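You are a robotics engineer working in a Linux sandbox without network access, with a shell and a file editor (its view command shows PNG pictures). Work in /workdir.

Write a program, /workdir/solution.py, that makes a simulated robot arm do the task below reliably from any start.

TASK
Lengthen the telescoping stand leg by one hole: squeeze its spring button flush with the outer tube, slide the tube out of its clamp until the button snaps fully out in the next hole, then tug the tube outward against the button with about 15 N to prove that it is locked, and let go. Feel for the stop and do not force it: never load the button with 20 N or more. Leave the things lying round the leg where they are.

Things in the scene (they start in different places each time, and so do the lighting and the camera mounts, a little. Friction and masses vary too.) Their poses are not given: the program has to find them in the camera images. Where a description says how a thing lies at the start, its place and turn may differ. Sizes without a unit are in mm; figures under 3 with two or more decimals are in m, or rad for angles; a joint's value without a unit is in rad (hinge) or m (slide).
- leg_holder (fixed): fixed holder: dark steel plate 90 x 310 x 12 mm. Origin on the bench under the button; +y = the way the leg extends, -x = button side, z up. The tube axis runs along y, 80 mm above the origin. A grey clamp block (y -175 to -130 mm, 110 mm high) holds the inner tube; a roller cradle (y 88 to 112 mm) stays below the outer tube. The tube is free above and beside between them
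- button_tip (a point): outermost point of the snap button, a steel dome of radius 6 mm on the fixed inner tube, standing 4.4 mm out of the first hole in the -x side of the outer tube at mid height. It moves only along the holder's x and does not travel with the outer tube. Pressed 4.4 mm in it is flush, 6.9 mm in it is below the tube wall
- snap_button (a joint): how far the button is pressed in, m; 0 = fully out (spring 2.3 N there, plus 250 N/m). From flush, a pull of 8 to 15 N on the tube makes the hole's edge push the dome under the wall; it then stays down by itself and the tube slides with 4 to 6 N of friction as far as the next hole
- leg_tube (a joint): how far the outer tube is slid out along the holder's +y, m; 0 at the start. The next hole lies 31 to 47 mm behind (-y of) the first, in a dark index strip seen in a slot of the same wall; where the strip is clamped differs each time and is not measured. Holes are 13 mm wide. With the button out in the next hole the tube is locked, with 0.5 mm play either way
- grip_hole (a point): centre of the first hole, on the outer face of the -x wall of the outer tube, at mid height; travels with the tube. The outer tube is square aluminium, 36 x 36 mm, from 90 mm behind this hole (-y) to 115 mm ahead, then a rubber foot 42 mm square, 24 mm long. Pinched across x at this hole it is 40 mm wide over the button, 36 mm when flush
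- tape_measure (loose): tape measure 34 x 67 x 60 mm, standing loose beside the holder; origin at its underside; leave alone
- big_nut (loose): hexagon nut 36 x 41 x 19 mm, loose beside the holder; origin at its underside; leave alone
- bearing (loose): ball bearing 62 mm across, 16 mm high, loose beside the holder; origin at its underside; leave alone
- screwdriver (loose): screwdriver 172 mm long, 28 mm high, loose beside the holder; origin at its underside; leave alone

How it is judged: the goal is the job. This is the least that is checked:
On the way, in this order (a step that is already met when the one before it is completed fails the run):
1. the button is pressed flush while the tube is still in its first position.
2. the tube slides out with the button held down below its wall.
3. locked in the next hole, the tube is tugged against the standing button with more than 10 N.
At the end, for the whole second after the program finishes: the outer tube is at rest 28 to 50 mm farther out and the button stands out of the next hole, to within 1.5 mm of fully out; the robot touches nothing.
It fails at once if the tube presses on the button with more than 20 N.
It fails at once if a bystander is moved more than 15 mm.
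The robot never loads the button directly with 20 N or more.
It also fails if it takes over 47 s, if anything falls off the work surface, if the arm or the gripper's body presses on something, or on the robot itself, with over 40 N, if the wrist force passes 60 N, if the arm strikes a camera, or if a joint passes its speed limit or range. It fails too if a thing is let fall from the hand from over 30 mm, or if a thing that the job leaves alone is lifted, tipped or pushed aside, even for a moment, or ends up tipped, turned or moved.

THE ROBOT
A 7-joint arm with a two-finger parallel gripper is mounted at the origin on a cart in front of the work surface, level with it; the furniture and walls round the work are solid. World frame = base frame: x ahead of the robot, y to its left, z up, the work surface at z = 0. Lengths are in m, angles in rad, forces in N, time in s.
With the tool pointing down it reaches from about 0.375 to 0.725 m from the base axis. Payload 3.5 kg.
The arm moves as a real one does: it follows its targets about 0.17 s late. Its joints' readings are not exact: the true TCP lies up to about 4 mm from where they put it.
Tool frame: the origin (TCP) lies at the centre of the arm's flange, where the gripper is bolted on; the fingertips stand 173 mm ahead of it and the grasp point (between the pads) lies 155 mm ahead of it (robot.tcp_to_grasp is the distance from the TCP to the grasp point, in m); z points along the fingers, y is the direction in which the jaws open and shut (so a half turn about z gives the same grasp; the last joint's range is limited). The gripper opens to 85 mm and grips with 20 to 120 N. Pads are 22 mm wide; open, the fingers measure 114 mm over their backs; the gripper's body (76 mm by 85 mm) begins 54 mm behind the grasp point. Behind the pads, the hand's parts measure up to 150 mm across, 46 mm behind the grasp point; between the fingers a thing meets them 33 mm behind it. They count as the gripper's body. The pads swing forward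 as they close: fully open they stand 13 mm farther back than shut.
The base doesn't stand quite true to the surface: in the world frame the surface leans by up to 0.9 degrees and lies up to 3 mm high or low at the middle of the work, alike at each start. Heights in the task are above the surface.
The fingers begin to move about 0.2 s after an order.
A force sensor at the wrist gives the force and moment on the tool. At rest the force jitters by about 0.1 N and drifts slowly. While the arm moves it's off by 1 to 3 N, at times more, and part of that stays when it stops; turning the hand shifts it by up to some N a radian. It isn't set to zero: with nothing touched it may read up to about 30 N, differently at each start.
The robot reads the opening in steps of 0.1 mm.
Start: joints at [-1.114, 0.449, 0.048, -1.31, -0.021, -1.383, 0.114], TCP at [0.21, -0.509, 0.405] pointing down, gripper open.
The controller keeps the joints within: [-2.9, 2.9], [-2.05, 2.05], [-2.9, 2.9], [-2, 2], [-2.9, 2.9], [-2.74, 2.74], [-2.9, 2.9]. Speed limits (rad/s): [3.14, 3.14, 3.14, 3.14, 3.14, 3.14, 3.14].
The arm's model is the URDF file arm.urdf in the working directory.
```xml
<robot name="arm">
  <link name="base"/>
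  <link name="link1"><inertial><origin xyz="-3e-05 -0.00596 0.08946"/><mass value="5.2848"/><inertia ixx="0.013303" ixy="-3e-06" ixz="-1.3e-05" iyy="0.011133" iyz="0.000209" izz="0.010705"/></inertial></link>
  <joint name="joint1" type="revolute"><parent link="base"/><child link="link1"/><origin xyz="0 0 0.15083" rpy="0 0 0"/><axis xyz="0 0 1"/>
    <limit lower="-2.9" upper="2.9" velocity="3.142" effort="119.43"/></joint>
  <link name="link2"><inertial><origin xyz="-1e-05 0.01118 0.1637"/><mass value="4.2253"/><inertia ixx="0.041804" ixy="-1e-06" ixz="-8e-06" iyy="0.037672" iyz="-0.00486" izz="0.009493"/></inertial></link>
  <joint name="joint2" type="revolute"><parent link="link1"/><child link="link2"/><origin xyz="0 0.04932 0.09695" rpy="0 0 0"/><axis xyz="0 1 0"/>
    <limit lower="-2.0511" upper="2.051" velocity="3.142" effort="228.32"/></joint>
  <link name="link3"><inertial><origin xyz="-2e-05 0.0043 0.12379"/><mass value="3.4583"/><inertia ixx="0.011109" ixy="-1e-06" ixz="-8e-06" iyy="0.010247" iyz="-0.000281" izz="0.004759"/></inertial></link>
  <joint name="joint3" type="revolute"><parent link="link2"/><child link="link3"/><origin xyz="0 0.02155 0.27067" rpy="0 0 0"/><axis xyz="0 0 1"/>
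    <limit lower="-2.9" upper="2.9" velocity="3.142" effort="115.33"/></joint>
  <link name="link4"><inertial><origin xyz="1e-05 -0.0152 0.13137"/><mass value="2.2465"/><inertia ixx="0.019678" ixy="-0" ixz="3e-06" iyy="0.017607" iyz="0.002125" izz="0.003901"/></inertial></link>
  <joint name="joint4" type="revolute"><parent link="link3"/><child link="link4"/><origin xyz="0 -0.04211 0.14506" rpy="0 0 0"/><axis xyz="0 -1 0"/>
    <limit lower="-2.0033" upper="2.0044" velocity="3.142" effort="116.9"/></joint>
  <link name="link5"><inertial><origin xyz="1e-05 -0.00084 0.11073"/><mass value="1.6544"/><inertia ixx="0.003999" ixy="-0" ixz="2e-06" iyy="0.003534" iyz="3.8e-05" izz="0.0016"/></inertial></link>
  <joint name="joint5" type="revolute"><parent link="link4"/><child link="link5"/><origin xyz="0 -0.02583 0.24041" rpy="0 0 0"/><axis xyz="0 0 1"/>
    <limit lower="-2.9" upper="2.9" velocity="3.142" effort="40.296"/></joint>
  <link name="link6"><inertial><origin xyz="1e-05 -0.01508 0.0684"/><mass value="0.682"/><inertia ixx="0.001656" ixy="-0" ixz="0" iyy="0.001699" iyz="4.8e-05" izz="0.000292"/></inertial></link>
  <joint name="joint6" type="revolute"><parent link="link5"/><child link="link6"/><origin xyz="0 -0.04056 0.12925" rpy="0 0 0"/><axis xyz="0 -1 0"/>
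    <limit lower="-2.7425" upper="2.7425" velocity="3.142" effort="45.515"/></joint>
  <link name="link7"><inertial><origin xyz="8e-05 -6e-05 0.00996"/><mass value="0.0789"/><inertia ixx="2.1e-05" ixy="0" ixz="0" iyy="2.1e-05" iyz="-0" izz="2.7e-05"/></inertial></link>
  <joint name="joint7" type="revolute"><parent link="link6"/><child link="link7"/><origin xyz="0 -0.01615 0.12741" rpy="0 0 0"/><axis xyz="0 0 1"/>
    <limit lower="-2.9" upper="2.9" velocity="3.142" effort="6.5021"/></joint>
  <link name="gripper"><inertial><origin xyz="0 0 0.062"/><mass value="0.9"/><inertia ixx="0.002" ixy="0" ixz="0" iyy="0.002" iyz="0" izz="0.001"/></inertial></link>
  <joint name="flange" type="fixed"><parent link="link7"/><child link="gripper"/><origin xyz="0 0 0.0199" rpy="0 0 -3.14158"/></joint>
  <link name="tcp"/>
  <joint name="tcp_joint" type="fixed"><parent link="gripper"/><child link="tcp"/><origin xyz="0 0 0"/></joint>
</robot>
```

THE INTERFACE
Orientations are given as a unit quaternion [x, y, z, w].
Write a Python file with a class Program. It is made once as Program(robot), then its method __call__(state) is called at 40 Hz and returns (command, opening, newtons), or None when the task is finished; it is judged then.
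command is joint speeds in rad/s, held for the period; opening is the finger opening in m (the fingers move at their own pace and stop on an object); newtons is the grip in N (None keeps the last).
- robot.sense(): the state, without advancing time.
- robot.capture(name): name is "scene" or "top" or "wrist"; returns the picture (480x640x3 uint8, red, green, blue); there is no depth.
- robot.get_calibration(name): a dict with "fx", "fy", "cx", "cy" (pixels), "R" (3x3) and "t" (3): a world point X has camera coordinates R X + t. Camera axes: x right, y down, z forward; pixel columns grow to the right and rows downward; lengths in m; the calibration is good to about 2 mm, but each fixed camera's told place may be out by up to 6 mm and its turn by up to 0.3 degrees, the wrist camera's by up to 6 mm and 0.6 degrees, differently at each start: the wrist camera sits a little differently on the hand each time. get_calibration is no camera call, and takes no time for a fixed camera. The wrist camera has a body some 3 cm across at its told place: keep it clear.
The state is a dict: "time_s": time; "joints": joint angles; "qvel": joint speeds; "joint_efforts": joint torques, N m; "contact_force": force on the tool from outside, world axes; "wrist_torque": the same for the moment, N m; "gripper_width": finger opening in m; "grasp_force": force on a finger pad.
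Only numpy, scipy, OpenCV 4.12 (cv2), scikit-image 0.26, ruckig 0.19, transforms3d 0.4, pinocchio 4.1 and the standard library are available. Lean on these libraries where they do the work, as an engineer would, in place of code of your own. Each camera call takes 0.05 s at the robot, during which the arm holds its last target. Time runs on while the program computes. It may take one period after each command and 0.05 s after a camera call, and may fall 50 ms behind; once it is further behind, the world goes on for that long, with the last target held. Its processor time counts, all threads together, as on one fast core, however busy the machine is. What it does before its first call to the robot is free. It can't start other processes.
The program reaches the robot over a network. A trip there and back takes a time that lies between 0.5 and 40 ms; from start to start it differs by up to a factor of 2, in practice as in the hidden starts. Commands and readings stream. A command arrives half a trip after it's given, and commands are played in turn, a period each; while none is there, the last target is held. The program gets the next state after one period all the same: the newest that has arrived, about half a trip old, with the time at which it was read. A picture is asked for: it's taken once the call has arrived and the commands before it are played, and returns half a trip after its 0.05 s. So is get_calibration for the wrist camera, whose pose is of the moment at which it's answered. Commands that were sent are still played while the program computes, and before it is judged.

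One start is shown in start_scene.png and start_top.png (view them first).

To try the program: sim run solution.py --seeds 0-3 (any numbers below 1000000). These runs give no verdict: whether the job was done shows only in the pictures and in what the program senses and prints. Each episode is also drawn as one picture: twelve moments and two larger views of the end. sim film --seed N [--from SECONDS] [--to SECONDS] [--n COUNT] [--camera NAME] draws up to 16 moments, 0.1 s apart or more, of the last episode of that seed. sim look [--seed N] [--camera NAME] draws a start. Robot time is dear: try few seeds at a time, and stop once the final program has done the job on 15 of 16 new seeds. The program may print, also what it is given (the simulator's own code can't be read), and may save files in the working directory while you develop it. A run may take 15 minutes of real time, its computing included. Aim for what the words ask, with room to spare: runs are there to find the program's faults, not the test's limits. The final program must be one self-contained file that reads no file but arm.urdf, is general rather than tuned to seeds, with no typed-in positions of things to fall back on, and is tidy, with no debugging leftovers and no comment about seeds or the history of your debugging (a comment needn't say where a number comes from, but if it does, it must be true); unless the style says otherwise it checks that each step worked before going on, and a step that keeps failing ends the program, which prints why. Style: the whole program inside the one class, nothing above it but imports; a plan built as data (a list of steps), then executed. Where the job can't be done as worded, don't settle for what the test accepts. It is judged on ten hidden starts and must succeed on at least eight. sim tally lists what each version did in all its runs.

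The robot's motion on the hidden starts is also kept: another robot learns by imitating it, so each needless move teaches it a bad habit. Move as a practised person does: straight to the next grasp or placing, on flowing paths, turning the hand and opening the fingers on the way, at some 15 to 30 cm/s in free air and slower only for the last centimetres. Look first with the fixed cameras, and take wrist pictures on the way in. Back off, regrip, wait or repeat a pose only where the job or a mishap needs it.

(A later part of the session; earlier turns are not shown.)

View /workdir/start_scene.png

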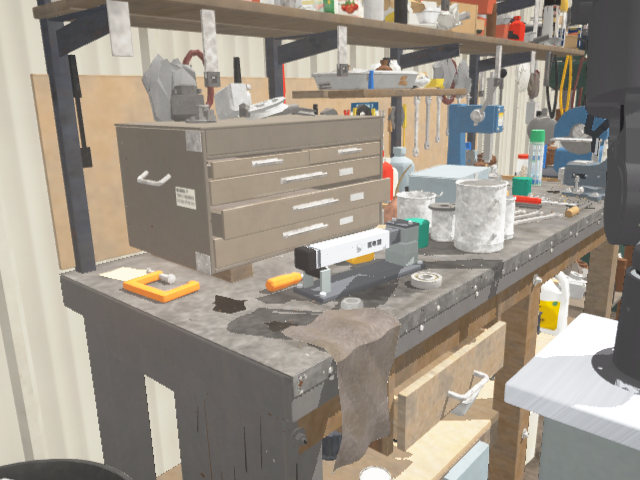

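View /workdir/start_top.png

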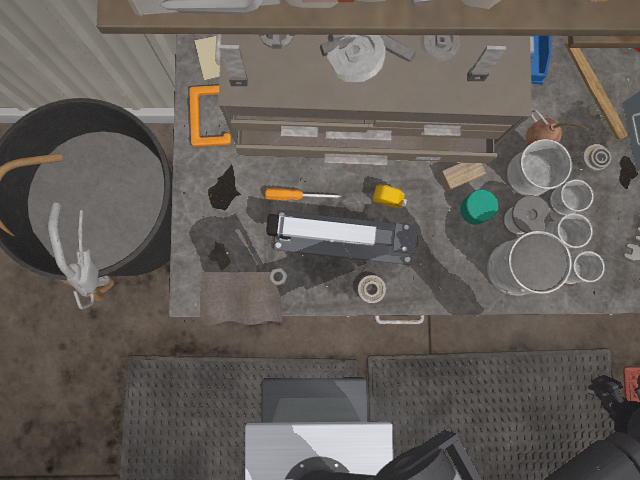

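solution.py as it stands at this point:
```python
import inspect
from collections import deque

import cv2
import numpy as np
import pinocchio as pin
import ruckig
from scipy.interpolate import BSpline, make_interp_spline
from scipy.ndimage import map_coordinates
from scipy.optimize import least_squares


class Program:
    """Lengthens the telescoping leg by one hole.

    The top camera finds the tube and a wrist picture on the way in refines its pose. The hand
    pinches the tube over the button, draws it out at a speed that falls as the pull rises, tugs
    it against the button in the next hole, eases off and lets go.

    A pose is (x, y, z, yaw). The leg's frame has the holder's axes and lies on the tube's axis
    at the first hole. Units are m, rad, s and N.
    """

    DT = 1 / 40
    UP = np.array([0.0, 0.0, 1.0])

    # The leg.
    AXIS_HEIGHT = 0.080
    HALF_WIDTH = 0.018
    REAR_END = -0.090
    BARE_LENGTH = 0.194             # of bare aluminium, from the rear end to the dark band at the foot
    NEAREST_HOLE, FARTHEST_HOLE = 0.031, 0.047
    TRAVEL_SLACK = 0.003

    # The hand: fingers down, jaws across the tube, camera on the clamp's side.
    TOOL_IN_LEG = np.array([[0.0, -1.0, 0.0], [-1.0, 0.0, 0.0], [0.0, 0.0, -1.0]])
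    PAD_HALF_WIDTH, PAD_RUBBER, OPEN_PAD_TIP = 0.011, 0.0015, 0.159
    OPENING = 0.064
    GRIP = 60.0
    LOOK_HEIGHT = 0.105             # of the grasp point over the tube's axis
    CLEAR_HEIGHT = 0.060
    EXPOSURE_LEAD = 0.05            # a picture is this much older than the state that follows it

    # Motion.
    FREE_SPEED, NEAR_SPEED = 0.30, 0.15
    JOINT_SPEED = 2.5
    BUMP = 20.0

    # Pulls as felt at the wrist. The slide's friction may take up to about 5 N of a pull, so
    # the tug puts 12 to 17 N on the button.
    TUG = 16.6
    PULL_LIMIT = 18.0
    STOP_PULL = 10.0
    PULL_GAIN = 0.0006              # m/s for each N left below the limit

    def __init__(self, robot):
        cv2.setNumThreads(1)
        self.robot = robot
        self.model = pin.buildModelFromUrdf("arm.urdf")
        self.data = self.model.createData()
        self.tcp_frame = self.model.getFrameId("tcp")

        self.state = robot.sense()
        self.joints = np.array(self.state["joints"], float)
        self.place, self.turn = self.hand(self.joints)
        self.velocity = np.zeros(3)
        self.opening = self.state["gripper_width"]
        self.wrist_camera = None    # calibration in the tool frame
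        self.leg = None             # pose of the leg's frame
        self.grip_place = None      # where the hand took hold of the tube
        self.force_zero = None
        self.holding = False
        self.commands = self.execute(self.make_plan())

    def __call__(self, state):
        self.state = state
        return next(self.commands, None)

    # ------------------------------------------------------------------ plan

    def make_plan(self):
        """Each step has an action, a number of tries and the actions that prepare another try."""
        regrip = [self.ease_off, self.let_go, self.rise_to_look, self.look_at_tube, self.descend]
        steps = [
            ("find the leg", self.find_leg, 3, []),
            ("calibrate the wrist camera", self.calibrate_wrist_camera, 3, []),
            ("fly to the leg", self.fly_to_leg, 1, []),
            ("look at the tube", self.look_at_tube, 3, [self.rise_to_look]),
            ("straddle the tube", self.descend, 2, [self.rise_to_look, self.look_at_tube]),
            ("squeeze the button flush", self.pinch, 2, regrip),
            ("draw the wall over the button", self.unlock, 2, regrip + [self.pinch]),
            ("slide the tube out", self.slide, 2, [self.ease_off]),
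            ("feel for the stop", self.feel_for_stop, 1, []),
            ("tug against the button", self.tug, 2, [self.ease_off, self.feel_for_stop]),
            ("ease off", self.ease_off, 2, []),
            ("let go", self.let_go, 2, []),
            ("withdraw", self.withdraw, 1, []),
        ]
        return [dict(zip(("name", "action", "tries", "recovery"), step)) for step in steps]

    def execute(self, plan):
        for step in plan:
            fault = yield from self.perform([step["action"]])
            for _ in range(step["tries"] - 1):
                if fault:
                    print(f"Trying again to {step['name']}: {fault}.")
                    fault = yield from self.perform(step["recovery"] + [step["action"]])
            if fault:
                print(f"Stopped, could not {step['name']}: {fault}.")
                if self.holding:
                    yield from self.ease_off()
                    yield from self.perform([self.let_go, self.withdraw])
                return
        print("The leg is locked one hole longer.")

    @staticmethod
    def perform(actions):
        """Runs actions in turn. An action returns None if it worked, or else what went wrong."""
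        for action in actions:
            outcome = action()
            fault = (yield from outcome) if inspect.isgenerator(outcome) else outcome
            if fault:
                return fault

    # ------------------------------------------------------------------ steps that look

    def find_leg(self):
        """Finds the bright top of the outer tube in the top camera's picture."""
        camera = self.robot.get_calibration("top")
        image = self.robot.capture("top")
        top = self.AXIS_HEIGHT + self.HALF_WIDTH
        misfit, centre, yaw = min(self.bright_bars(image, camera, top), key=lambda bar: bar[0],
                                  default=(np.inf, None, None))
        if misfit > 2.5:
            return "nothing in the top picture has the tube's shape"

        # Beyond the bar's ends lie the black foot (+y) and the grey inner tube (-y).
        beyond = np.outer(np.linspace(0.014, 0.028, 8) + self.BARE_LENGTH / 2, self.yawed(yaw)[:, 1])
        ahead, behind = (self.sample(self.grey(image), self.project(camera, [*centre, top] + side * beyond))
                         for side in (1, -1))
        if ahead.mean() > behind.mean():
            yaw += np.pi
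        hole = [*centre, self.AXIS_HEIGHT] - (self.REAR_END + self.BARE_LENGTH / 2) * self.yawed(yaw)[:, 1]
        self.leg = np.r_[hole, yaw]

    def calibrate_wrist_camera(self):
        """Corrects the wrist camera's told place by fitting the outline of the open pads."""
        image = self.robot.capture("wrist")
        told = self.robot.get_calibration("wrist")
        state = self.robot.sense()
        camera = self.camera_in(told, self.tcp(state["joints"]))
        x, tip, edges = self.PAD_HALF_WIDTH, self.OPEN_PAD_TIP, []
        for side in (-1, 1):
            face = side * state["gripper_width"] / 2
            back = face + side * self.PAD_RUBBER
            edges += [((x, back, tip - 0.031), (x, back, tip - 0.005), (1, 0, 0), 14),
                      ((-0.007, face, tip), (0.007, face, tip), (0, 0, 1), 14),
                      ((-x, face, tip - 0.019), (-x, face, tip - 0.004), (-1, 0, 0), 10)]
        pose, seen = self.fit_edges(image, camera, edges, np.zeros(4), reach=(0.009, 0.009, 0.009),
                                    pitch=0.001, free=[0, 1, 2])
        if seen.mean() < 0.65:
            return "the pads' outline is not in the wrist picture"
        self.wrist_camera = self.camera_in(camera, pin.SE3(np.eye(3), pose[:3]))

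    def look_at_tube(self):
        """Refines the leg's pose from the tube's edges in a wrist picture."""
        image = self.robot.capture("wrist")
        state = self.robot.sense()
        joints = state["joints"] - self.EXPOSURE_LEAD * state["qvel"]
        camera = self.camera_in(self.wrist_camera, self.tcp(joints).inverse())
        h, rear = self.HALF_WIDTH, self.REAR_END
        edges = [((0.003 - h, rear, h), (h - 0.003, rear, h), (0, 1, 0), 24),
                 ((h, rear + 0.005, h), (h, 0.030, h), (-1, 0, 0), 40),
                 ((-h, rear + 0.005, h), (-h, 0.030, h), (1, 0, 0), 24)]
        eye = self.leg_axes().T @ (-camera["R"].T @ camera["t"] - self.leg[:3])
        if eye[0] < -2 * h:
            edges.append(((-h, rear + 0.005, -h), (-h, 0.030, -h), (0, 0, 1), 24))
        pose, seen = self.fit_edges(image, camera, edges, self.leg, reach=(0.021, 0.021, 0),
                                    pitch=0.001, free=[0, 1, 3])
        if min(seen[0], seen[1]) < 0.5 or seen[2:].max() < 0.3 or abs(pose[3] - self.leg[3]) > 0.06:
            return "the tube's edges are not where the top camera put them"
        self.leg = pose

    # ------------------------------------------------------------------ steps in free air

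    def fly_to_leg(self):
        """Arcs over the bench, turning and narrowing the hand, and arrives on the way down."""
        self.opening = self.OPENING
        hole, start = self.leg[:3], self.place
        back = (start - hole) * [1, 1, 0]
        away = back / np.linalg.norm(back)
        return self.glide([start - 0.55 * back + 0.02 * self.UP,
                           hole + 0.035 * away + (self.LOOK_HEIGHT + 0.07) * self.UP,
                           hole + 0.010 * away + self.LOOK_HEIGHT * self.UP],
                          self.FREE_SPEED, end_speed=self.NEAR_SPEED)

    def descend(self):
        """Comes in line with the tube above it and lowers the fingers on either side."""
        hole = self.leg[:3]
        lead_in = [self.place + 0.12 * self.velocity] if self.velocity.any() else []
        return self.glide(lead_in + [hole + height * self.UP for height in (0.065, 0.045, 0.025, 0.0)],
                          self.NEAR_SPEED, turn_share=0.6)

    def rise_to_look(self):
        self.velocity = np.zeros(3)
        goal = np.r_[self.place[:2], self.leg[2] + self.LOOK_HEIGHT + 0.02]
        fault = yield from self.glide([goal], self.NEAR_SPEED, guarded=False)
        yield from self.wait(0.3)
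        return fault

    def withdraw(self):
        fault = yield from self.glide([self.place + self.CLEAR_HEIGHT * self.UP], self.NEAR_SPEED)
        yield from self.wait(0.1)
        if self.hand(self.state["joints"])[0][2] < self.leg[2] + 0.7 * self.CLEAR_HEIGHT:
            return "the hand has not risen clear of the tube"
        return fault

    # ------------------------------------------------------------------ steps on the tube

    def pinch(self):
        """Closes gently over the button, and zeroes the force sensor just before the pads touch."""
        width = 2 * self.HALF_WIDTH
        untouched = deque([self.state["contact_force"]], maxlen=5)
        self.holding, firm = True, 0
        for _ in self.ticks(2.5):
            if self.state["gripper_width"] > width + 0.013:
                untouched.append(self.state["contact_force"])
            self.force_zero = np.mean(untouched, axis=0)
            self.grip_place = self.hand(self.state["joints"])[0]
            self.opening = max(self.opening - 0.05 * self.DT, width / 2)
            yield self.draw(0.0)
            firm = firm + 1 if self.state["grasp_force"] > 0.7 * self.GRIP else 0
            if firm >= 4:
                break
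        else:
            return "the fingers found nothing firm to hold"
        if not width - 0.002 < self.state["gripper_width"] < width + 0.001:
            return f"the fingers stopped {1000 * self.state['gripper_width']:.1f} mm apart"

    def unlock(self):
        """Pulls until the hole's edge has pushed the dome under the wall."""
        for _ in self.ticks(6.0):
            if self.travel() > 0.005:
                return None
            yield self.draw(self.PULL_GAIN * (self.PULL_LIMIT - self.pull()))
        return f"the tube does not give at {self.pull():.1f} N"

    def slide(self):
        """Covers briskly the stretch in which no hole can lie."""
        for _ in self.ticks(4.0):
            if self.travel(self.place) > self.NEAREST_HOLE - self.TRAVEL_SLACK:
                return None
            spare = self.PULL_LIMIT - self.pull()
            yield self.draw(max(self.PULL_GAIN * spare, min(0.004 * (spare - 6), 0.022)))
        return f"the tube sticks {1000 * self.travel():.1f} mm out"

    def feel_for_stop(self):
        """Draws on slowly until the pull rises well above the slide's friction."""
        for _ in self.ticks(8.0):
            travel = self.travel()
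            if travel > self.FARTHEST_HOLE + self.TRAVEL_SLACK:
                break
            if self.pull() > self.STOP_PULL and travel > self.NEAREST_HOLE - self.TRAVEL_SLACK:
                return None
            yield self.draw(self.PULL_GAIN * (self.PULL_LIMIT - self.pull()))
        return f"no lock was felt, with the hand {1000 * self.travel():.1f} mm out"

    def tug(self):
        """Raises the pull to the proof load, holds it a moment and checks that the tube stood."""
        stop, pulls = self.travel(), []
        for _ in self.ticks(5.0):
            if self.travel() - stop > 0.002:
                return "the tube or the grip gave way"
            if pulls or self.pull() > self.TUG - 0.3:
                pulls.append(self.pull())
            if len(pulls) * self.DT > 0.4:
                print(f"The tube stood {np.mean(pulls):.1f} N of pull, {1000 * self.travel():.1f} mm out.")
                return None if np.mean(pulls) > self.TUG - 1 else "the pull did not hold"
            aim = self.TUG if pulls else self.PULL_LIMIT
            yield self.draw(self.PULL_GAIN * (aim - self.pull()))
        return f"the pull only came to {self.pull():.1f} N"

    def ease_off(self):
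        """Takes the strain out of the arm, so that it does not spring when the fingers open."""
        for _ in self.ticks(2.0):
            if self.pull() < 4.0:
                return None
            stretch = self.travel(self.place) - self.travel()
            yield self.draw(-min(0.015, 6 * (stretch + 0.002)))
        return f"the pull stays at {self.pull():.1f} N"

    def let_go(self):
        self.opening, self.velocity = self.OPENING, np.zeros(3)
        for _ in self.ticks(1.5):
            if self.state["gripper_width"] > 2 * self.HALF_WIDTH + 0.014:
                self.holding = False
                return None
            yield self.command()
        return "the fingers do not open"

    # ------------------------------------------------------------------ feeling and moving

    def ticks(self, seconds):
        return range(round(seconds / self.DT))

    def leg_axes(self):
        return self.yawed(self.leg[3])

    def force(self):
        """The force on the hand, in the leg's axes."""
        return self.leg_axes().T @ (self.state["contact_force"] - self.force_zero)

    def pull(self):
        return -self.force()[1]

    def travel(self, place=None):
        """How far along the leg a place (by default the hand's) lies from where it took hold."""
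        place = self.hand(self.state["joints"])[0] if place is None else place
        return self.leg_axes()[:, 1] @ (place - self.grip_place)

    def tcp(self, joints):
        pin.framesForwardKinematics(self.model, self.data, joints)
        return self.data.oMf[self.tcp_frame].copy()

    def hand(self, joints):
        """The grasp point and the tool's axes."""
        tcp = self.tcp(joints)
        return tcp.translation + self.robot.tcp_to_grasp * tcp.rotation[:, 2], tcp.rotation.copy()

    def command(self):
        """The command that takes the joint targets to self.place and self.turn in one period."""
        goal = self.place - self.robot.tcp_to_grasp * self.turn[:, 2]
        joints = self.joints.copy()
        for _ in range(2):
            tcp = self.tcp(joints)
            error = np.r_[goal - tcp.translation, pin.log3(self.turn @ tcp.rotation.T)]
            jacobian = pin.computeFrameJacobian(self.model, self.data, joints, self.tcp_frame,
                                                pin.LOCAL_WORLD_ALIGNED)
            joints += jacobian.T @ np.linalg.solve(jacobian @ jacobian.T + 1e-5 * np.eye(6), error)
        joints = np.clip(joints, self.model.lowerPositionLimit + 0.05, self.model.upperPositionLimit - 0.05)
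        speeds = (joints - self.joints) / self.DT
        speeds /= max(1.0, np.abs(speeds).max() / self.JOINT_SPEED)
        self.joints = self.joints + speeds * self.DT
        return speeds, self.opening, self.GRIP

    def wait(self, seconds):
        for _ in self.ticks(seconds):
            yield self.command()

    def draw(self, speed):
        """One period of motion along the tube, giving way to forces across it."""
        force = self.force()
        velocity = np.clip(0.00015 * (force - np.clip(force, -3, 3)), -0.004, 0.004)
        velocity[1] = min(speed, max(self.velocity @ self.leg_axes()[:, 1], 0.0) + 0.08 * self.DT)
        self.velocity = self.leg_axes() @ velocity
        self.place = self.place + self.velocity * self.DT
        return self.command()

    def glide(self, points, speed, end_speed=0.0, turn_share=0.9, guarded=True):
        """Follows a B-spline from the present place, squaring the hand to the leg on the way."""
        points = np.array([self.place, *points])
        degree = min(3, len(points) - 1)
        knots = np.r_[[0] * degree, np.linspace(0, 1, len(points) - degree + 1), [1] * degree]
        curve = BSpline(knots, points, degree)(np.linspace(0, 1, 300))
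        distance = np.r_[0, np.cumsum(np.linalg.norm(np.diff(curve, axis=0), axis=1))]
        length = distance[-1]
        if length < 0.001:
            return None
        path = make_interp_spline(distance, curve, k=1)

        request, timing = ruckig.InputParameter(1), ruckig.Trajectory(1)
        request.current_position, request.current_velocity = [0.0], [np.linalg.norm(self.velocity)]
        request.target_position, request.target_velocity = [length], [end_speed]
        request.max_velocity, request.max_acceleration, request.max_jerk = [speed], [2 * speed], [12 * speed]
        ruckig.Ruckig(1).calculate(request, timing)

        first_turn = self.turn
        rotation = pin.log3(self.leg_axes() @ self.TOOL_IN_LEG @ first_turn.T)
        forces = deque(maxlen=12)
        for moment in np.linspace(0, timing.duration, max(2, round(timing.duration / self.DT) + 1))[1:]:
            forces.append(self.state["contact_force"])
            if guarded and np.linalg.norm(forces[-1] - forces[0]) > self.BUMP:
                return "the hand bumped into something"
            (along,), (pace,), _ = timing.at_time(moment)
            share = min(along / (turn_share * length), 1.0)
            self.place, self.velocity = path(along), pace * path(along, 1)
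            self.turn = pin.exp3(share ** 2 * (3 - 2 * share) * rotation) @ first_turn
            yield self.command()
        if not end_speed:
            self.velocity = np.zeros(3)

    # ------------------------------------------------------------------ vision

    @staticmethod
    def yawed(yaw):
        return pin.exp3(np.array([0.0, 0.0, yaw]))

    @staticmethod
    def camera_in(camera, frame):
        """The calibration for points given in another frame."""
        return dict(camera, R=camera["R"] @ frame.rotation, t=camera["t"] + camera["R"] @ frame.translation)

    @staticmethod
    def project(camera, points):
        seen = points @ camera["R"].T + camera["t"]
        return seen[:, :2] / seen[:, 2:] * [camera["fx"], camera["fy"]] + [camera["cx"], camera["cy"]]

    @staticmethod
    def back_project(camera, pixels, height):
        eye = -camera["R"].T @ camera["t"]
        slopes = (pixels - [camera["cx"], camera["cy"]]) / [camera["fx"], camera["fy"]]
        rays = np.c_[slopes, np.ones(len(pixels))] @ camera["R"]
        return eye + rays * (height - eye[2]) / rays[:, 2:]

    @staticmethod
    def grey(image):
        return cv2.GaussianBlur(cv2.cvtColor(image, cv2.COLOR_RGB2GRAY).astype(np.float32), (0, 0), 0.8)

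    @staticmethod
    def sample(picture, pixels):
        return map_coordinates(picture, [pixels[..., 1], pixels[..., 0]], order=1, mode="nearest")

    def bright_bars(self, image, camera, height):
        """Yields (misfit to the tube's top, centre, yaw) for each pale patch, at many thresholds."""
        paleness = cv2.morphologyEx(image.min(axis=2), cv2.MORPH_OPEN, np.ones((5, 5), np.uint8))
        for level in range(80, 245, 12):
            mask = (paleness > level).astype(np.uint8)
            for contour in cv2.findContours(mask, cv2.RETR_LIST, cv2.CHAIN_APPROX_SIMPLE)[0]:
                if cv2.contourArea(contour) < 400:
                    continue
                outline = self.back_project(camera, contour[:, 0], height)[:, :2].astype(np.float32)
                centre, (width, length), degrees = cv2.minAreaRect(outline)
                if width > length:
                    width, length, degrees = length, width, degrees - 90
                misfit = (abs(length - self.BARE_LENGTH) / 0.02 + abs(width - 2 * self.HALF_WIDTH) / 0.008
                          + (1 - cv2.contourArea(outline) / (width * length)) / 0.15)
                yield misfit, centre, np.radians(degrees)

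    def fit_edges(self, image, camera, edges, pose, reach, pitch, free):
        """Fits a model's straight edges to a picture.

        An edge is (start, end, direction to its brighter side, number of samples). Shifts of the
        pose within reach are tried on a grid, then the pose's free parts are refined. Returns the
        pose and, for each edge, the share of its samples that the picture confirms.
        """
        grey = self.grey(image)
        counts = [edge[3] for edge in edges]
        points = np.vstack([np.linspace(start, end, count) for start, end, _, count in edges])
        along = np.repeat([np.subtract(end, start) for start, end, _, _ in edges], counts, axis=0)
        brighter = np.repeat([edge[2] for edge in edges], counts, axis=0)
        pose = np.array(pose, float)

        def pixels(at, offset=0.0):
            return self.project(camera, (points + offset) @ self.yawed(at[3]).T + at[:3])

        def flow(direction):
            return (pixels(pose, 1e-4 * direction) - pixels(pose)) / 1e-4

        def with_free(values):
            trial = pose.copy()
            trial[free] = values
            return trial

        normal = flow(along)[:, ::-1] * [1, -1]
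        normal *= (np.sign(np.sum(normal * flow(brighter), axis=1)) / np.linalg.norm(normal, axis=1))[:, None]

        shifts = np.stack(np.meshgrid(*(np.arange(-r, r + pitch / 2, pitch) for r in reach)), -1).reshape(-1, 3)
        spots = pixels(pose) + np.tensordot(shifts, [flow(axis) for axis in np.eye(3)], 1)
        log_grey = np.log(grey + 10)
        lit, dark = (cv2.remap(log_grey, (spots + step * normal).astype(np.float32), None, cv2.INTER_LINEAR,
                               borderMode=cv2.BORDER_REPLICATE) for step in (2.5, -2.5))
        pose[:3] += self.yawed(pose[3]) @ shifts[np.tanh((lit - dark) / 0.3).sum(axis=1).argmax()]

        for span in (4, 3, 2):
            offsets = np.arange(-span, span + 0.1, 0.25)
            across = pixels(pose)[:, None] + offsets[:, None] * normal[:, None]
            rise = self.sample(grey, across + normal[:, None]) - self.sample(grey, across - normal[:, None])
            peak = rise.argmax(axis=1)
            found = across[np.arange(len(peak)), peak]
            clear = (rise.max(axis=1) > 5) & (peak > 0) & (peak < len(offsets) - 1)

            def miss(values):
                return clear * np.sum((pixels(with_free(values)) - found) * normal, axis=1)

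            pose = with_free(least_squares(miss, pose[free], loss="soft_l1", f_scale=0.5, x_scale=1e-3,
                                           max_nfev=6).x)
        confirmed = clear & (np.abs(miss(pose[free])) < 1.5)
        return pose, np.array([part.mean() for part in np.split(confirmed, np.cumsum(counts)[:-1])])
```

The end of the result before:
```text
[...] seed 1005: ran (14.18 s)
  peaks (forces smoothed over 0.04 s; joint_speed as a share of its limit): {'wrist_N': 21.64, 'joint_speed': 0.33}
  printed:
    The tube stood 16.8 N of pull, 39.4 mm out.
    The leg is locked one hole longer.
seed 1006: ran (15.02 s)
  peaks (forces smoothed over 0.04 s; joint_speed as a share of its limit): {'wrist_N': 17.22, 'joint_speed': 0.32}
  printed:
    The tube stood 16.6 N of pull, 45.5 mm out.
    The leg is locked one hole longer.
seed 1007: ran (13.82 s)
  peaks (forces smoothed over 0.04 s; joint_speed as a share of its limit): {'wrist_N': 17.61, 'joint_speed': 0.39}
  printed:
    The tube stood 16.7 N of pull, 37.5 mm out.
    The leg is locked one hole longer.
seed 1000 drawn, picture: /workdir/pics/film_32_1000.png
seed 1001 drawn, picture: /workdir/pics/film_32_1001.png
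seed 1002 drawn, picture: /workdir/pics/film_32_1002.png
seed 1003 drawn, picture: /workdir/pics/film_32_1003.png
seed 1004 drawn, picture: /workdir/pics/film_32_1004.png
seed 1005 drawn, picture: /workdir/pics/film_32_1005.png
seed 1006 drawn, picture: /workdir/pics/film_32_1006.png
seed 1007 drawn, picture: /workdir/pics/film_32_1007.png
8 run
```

```bash
cd /workdir; cat solution.py dbg_tail.py > dbg.py; sim run dbg.py --seeds 1002 | tee d/o.txt; f=$(grep -o 'd/r_.*pkl' d/o.txt); python pl.py $f; python - $f <<'E'
import pickle,sys,cv2,numpy as np
from solution import Program as P
fits=pickle.load(open(sys.argv[1],'rb'))[4]; o=[]
for im,cam,E,p0,p,st in fits[1:]:
    im=cv2.resize(im,None,fx=1.5,fy=1.5)
    for pp,c in ((p0,(0,0,255)),(p,(255,0,0))):
        for a,b,_,n in E:
            for u in P.project(cam,np.linspace(a,b,n)@P.yawed(pp[3]).T+pp[:3]): cv2.circle(im,tuple(np.round((u+.5)*1.5-.5).astype(int).tolist()),1,c,-1)
    o.append(im)
cv2.imwrite('d/w.png',np.hstack(o)[:,:,::-1])
E
```

View /workdir/d/w.png

View /workdir/d/a.png

```text
seed 1002: ran (16.22 s)
  peaks (forces smoothed over 0.04 s; joint_speed as a share of its limit): {'wrist_N': 22.31, 'joint_speed': 0.27}
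  printed:
    fit [ 0.6  0.1 -5.1  0. ] [1. 1. 1. 1. 1. 1.] 0.034
    fit [-3.4 11.   0.  -2.6] [1.   1.   0.21] 0.012
    Trying again to look at the tube: the tube's edges are not where the top camera put them.
    fit [-5.   9.7  0.  -2.7] [1. 1. 1.] 0.008
    The tube stood 16.7 N of pull, 43.7 mm out.
    The leg is locked one hole longer.
    d/r_41966.pkl
seed 1002 drawn, picture: /workdir/pics/film_33_1002.png
1 run
```

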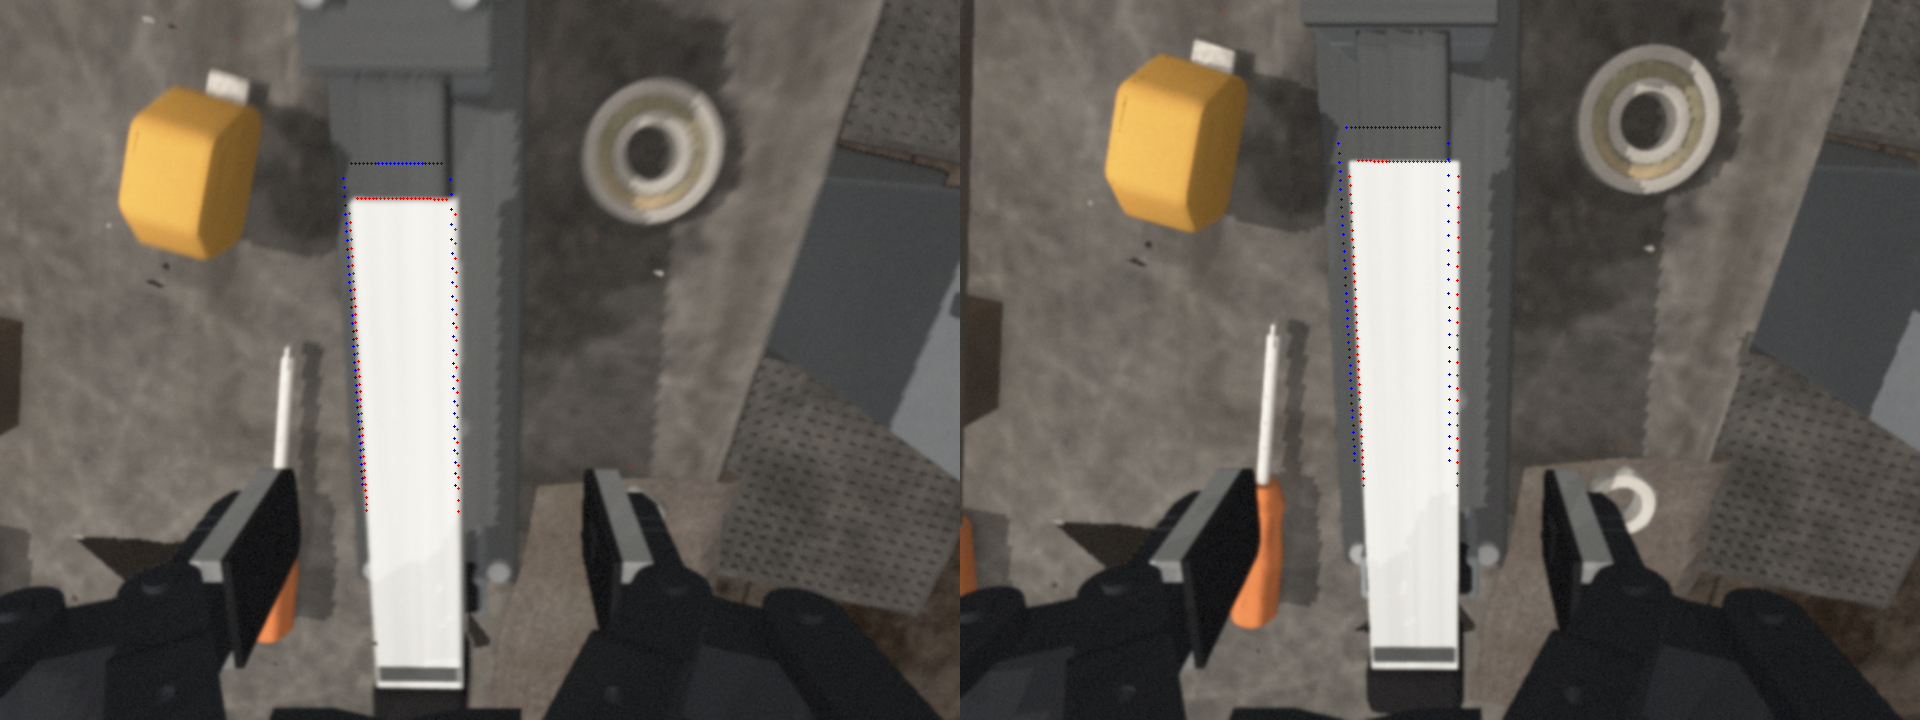

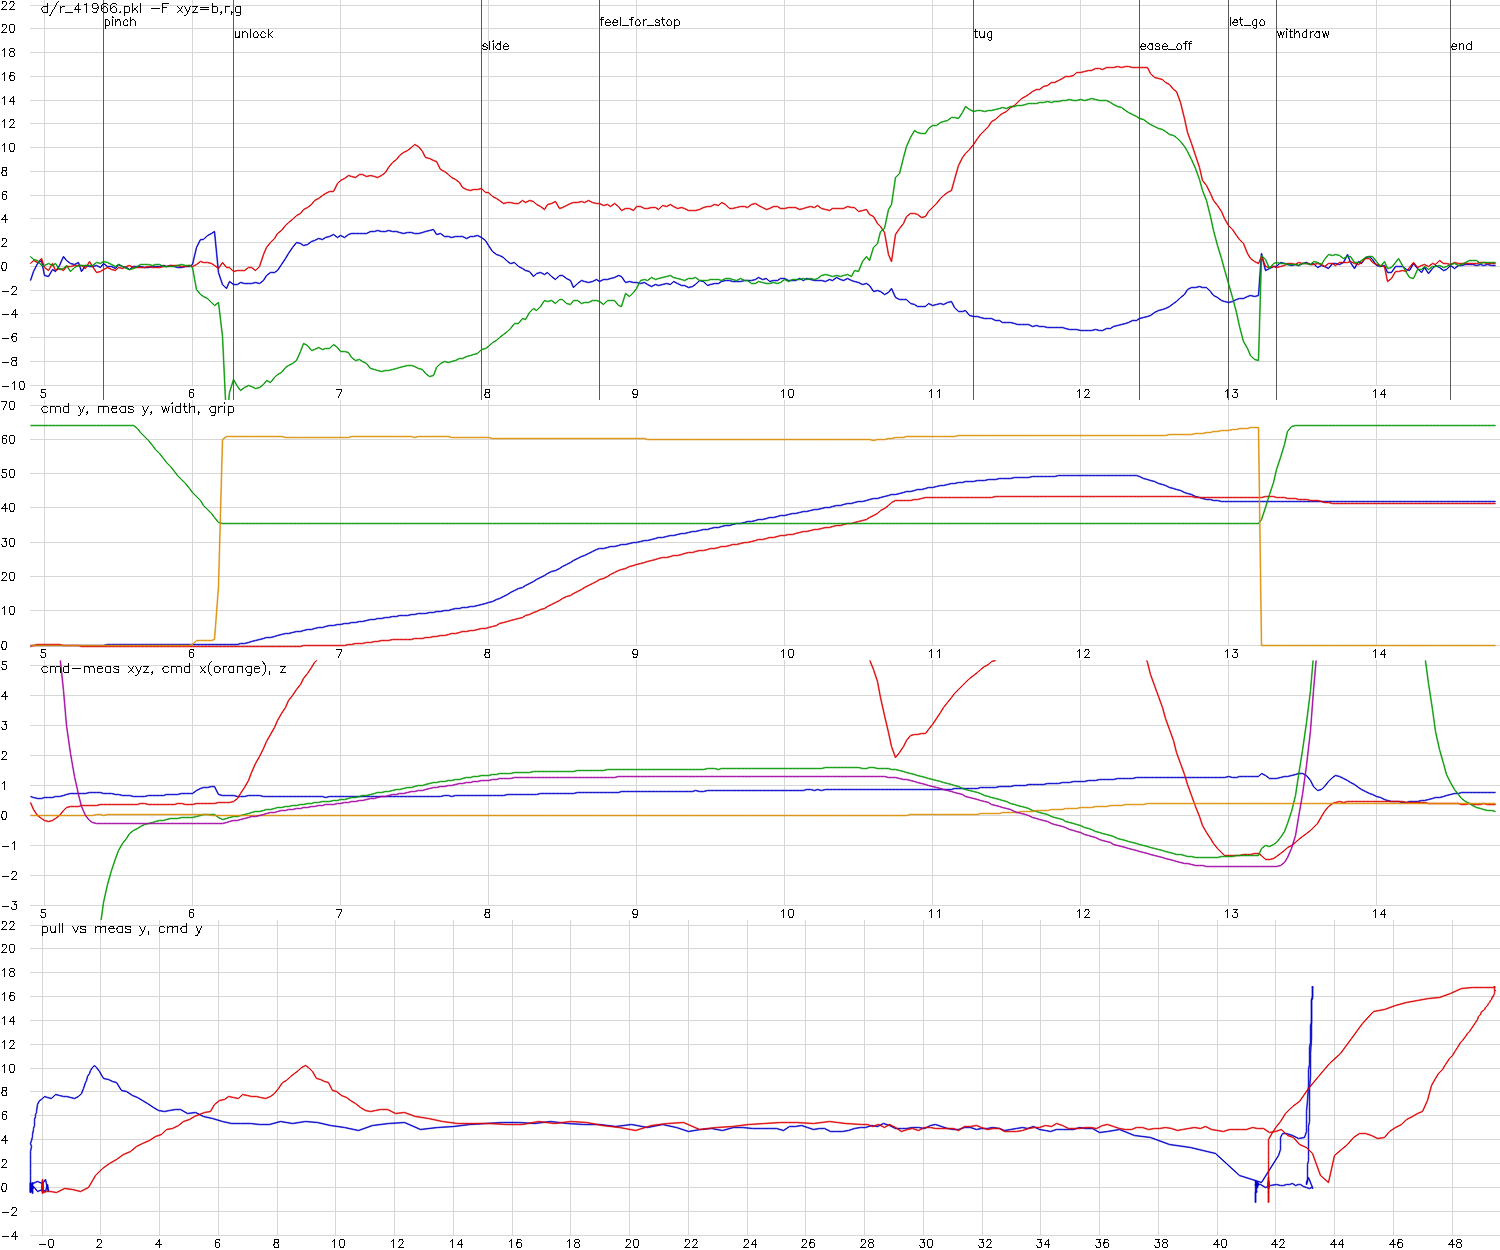

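```bash
cd /workdir; sed -i 's/for span in (4, 3, 2):/for span in (4, 4, 3):/; s/(np.abs(miss(pose\[free\])) < 1.5)/(np.abs(miss(pose[free])) < 2.5)/' solution.py
python - <<'E'
import pickle,glob,numpy as np
from solution import Program as P
v=P.__new__(P); np.set_printoptions(precision=2,suppress=True)
for f in glob.glob('d/r_*.pkl'):
    for i,(im,cam,E,p0,p,st) in enumerate(pickle.load(open(f,'rb'))[4]):
        q,s=v.fit_edges(im,cam,E,p0,*(((.021,.021,0),.001,[0,1,3]) if i else ((.009,)*3,.001,[0,1,2]))); print(f,i,(q-p)*1e3,s)
E
sim run solution.py --seeds 2000-2007 | tee d/f1.txt | grep -v drawn
```

```text
d/r_39822.pkl 0 [0. 0. 0. 0.] [1. 1. 1. 1. 1. 1.]
d/r_39822.pkl 1 [0. 0. 0. 0.] [1. 1. 1.]
d/r_92021.pkl 0 [0. 0. 0. 0.] [1. 1. 1. 1. 1. 1.]
d/r_92021.pkl 1 [ 0.07  0.04  0.   -0.87] [1.   1.   1.   0.58]
d/r_41966.pkl 0 [0. 0. 0. 0.] [1. 1. 1. 1. 1. 1.]
d/r_41966.pkl 1 [-0.06 -0.01  0.   -0.45] [1. 1. 1.]
d/r_41966.pkl 2 [0. 0. 0. 0.] [1. 1. 1.]
d/r_41836.pkl 0 [0. 0. 0. 0.] [1. 1. 1. 1. 1. 1.]
d/r_41836.pkl 1 [0. 0. 0. 0.] [0.96 1.   1.  ]
d/r_88510.pkl 0 [0. 0. 0. 0.] [1. 1. 1. 1. 1. 1.]
d/r_88510.pkl 1 [0. 0. 0. 0.] [1. 1. 1.]
d/r_88510.pkl 2 [0. 0. 0. 0.] [1. 1. 1.]
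d/r_98396.pkl 0 [0. 0. 0. 0.] [1. 1. 1. 1. 1. 1.]
d/r_98396.pkl 1 [-0.02 -0.    0.   -0.1 ] [1.   1.   0.96]
d/r_21608.pkl 0 [0. 0. 0. 0.] [1. 1. 1. 1. 1. 1.]
d/r_21608.pkl 1 [0. 0. 0. 0.] [1. 1. 1.]
seed 2000: ran (13.62 s)
  peaks (forces smoothed over 0.04 s; joint_speed as a share of its limit): {'wrist_N': 20.57, 'joint_speed': 0.32}
  printed:
    The tube stood 16.6 N of pull, 39.8 mm out.
    The leg is locked one hole longer.
seed 2001: ran (13.49 s)
  peaks (forces smoothed over 0.04 s; joint_speed as a share of its limit): {'wrist_N': 17.93, 'joint_speed': 0.21}
  printed:
    The tube stood 16.6 N of pull, 41.3 mm out.
    The leg is locked one hole longer.
seed 2002: ran (14.92 s)
  peaks (forces smoothed over 0.04 s; joint_speed as a share of its limit): {'wrist_N': 17.89, 'joint_speed': 0.38}
  printed:
    The tube stood 16.6 N of pull, 44.7 mm out.
    The leg is locked one hole longer.
seed 2003: ran (13.3 s)
  peaks (forces smoothed over 0.04 s; joint_speed as a share of its limit): {'wrist_N': 21.89, 'joint_speed': 0.3}
  printed:
    The tube stood 16.6 N of pull, 32.1 mm out.
    The leg is locked one hole longer.
seed 2004: ran (13.49 s)
  peaks (forces smoothed over 0.04 s; joint_speed as a share of its limit): {'wrist_N': 17.59, 'joint_speed': 0.31}
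  printed:
    The tube stood 16.5 N of pull, 36.5 mm out.
    The leg is locked one hole longer.
seed 2005: ran (14.51 s)
  peaks (forces smoothed over 0.04 s; joint_speed as a share of its limit): {'wrist_N': 21.91, 'joint_speed': 0.25}
  printed:
    The tube stood 16.5 N of pull, 42.7 mm out.
    The leg is locked one hole longer.
seed 2006: ran (14.04 s)
  peaks (forces smoothed over 0.04 s; joint_speed as a share of its limit): {'wrist_N': 18.04, 'joint_speed': 0.34}
  printed:
    The tube stood 16.7 N of pull, 36.7 mm out.
    The leg is locked one hole longer.
seed 2007: ran (14.03 s)
  peaks (forces smoothed over 0.04 s; joint_speed as a share of its limit): {'wrist_N': 18.77, 'joint_speed': 0.28}
  printed:
    The tube stood 16.6 N of pull, 41.8 mm out.
    The leg is locked one hole longer.
8 run
```

```bash
cd /workdir; sim run solution.py --seeds 2008-2015 | tee d/f2.txt | grep -v drawn; python - <<'E'
import re,cv2,numpy as np
fs=re.findall(r'picture: (\S+)',open('d/f1.txt').read()+open('d/f2.txt').read())
t=[]
for f in fs:
    im=cv2.imread(f); a=im[675:1125,130:450].copy(); b=cv2.resize(im[790:990,820:1040],(176,160)); a=cv2.convertScaleAbs(a,alpha=1.5); cv2.putText(a,f[-8:-4],(2,15),0,.5,(0,255,255)); t.append(a[:400,50:290])
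cv2.imwrite('d/w.png',np.vstack([np.hstack(t[:8]),np.hstack(t[8:])])); cv2.imwrite('d/a.png',cv2.imread(fs[-1]))
E
sim tally
```

View /workdir/d/w.png

View /workdir/d/a.png

```text
seed 2008: ran (14.52 s)
  peaks (forces smoothed over 0.04 s; joint_speed as a share of its limit): {'wrist_N': 18.03, 'joint_speed': 0.41}
  printed:
    The tube stood 16.7 N of pull, 40.5 mm out.
    The leg is locked one hole longer.
seed 2009: ran (14.47 s)
  peaks (forces smoothed over 0.04 s; joint_speed as a share of its limit): {'wrist_N': 16.97, 'joint_speed': 0.33}
  printed:
    The tube stood 16.6 N of pull, 41.7 mm out.
    The leg is locked one hole longer.
seed 2010: ran (14.55 s)
  peaks (forces smoothed over 0.04 s; joint_speed as a share of its limit): {'wrist_N': 17.37, 'joint_speed': 0.38}
  printed:
    The tube stood 16.6 N of pull, 42.8 mm out.
    The leg is locked one hole longer.
seed 2011: ran (14.71 s)
  peaks (forces smoothed over 0.04 s; joint_speed as a share of its limit): {'wrist_N': 16.5, 'joint_speed': 0.37}
  printed:
    The tube stood 16.6 N of pull, 41.2 mm out.
    The leg is locked one hole longer.
seed 2012: ran (13.52 s, 0.05 s of it while the program computed)
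  peaks (forces smoothed over 0.04 s; joint_speed as a share of its limit): {'wrist_N': 18.78, 'joint_speed': 0.33}
  printed:
    The tube stood 16.6 N of pull, 36.5 mm out.
    The leg is locked one hole longer.
seed 2013: ran (14.37 s)
  peaks (forces smoothed over 0.04 s; joint_speed as a share of its limit): {'wrist_N': 18.61, 'joint_speed': 0.21}
  printed:
    The tube stood 16.4 N of pull, 46.5 mm out.
    The leg is locked one hole longer.
seed 2014: ran (13.62 s)
  peaks (forces smoothed over 0.04 s; joint_speed as a share of its limit): {'wrist_N': 16.39, 'joint_speed': 0.3}
  printed:
    The tube stood 16.5 N of pull, 32.8 mm out.
    The leg is locked one hole longer.
seed 2015: ran (13.04 s)
  peaks (forces smoothed over 0.04 s; joint_speed as a share of its limit): {'wrist_N': 21.78, 'joint_speed': 0.2}
  printed:
    The tube stood 16.6 N of pull, 38.0 mm out.
    The leg is locked one hole longer.
8 run
version 1, probe.py: 2 runs, on seeds 0-1; peak wrist force 0 N, highest fall 0 mm, largest shift of a thing to be left alone 0 mm
version 2, probe.py: 12 runs, on seeds 0-11; peak wrist force 0 N, highest fall 0 mm, largest shift of a thing to be left alone 1 mm
version 3, probe2.py: 2 runs, on seeds 0-1; peak wrist force 1 N, highest fall 0 mm, largest shift of a thing to be left alone 1 mm
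version 4, x1.py: 1 runs, on seeds 1; peak wrist force 17 N, highest fall 0 mm, largest shift of a thing to be left alone 1 mm
version 5, dbg.py: 6 runs, on seeds 0-1,6-9; peak wrist force 20 N, highest fall 0 mm, largest shift of a thing to be left alone 1 mm
version 6, miss.py: 1 runs, on seeds 8; peak wrist force 18 N, highest fall 0 mm, largest shift of a thing to be left alone 1 mm
version 7, solution.py: 8 runs, on seeds 1000-1007; peak wrist force 22 N, highest fall 0 mm, largest shift of a thing to be left alone 1 mm
version 8, dbg.py: 1 runs, on seeds 1002; peak wrist force 22 N, highest fall 0 mm, largest shift of a thing to be left alone 1 mm
version 9, solution.py as it stands: 16 runs, on seeds 2000-2015; peak wrist force 22 N, highest fall 0 mm, largest shift of a thing to be left alone 1 mm
```

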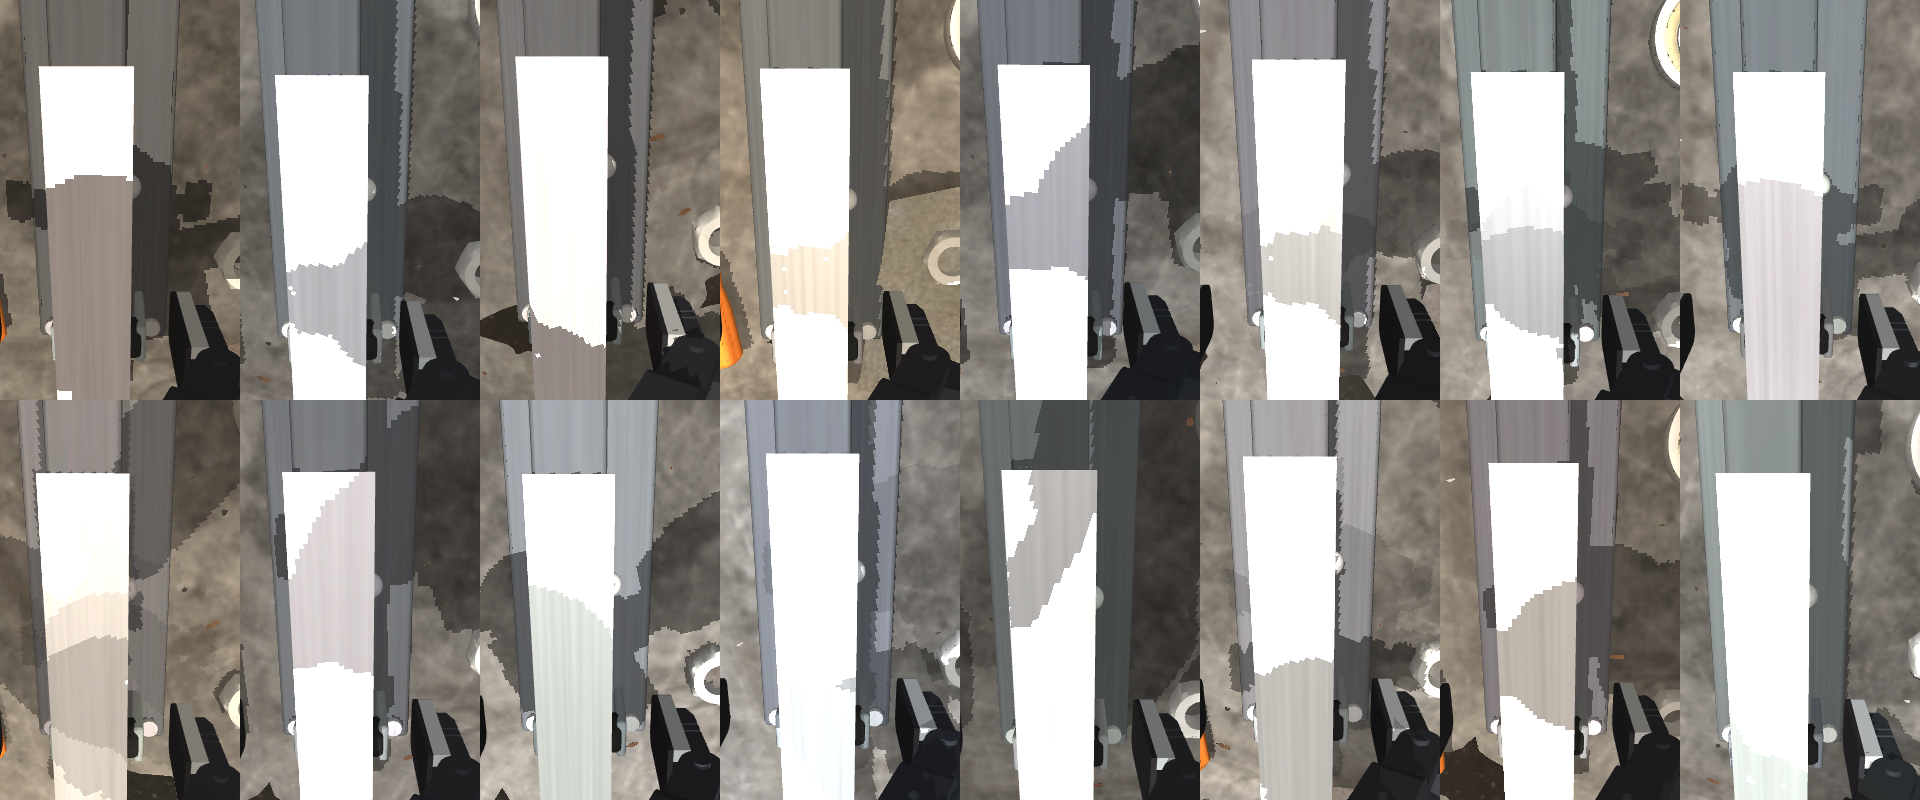

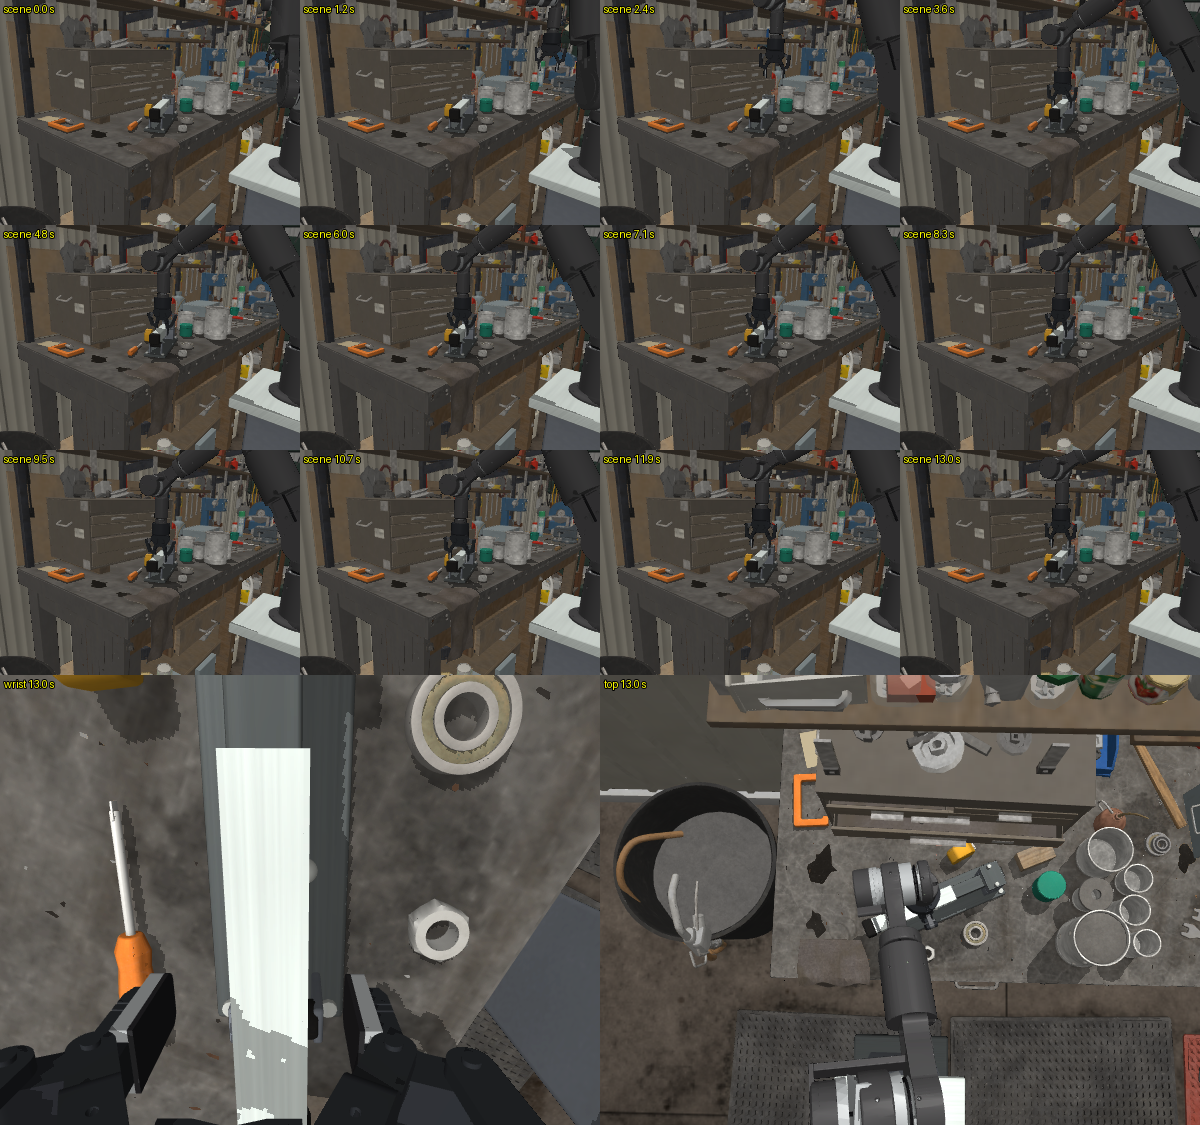

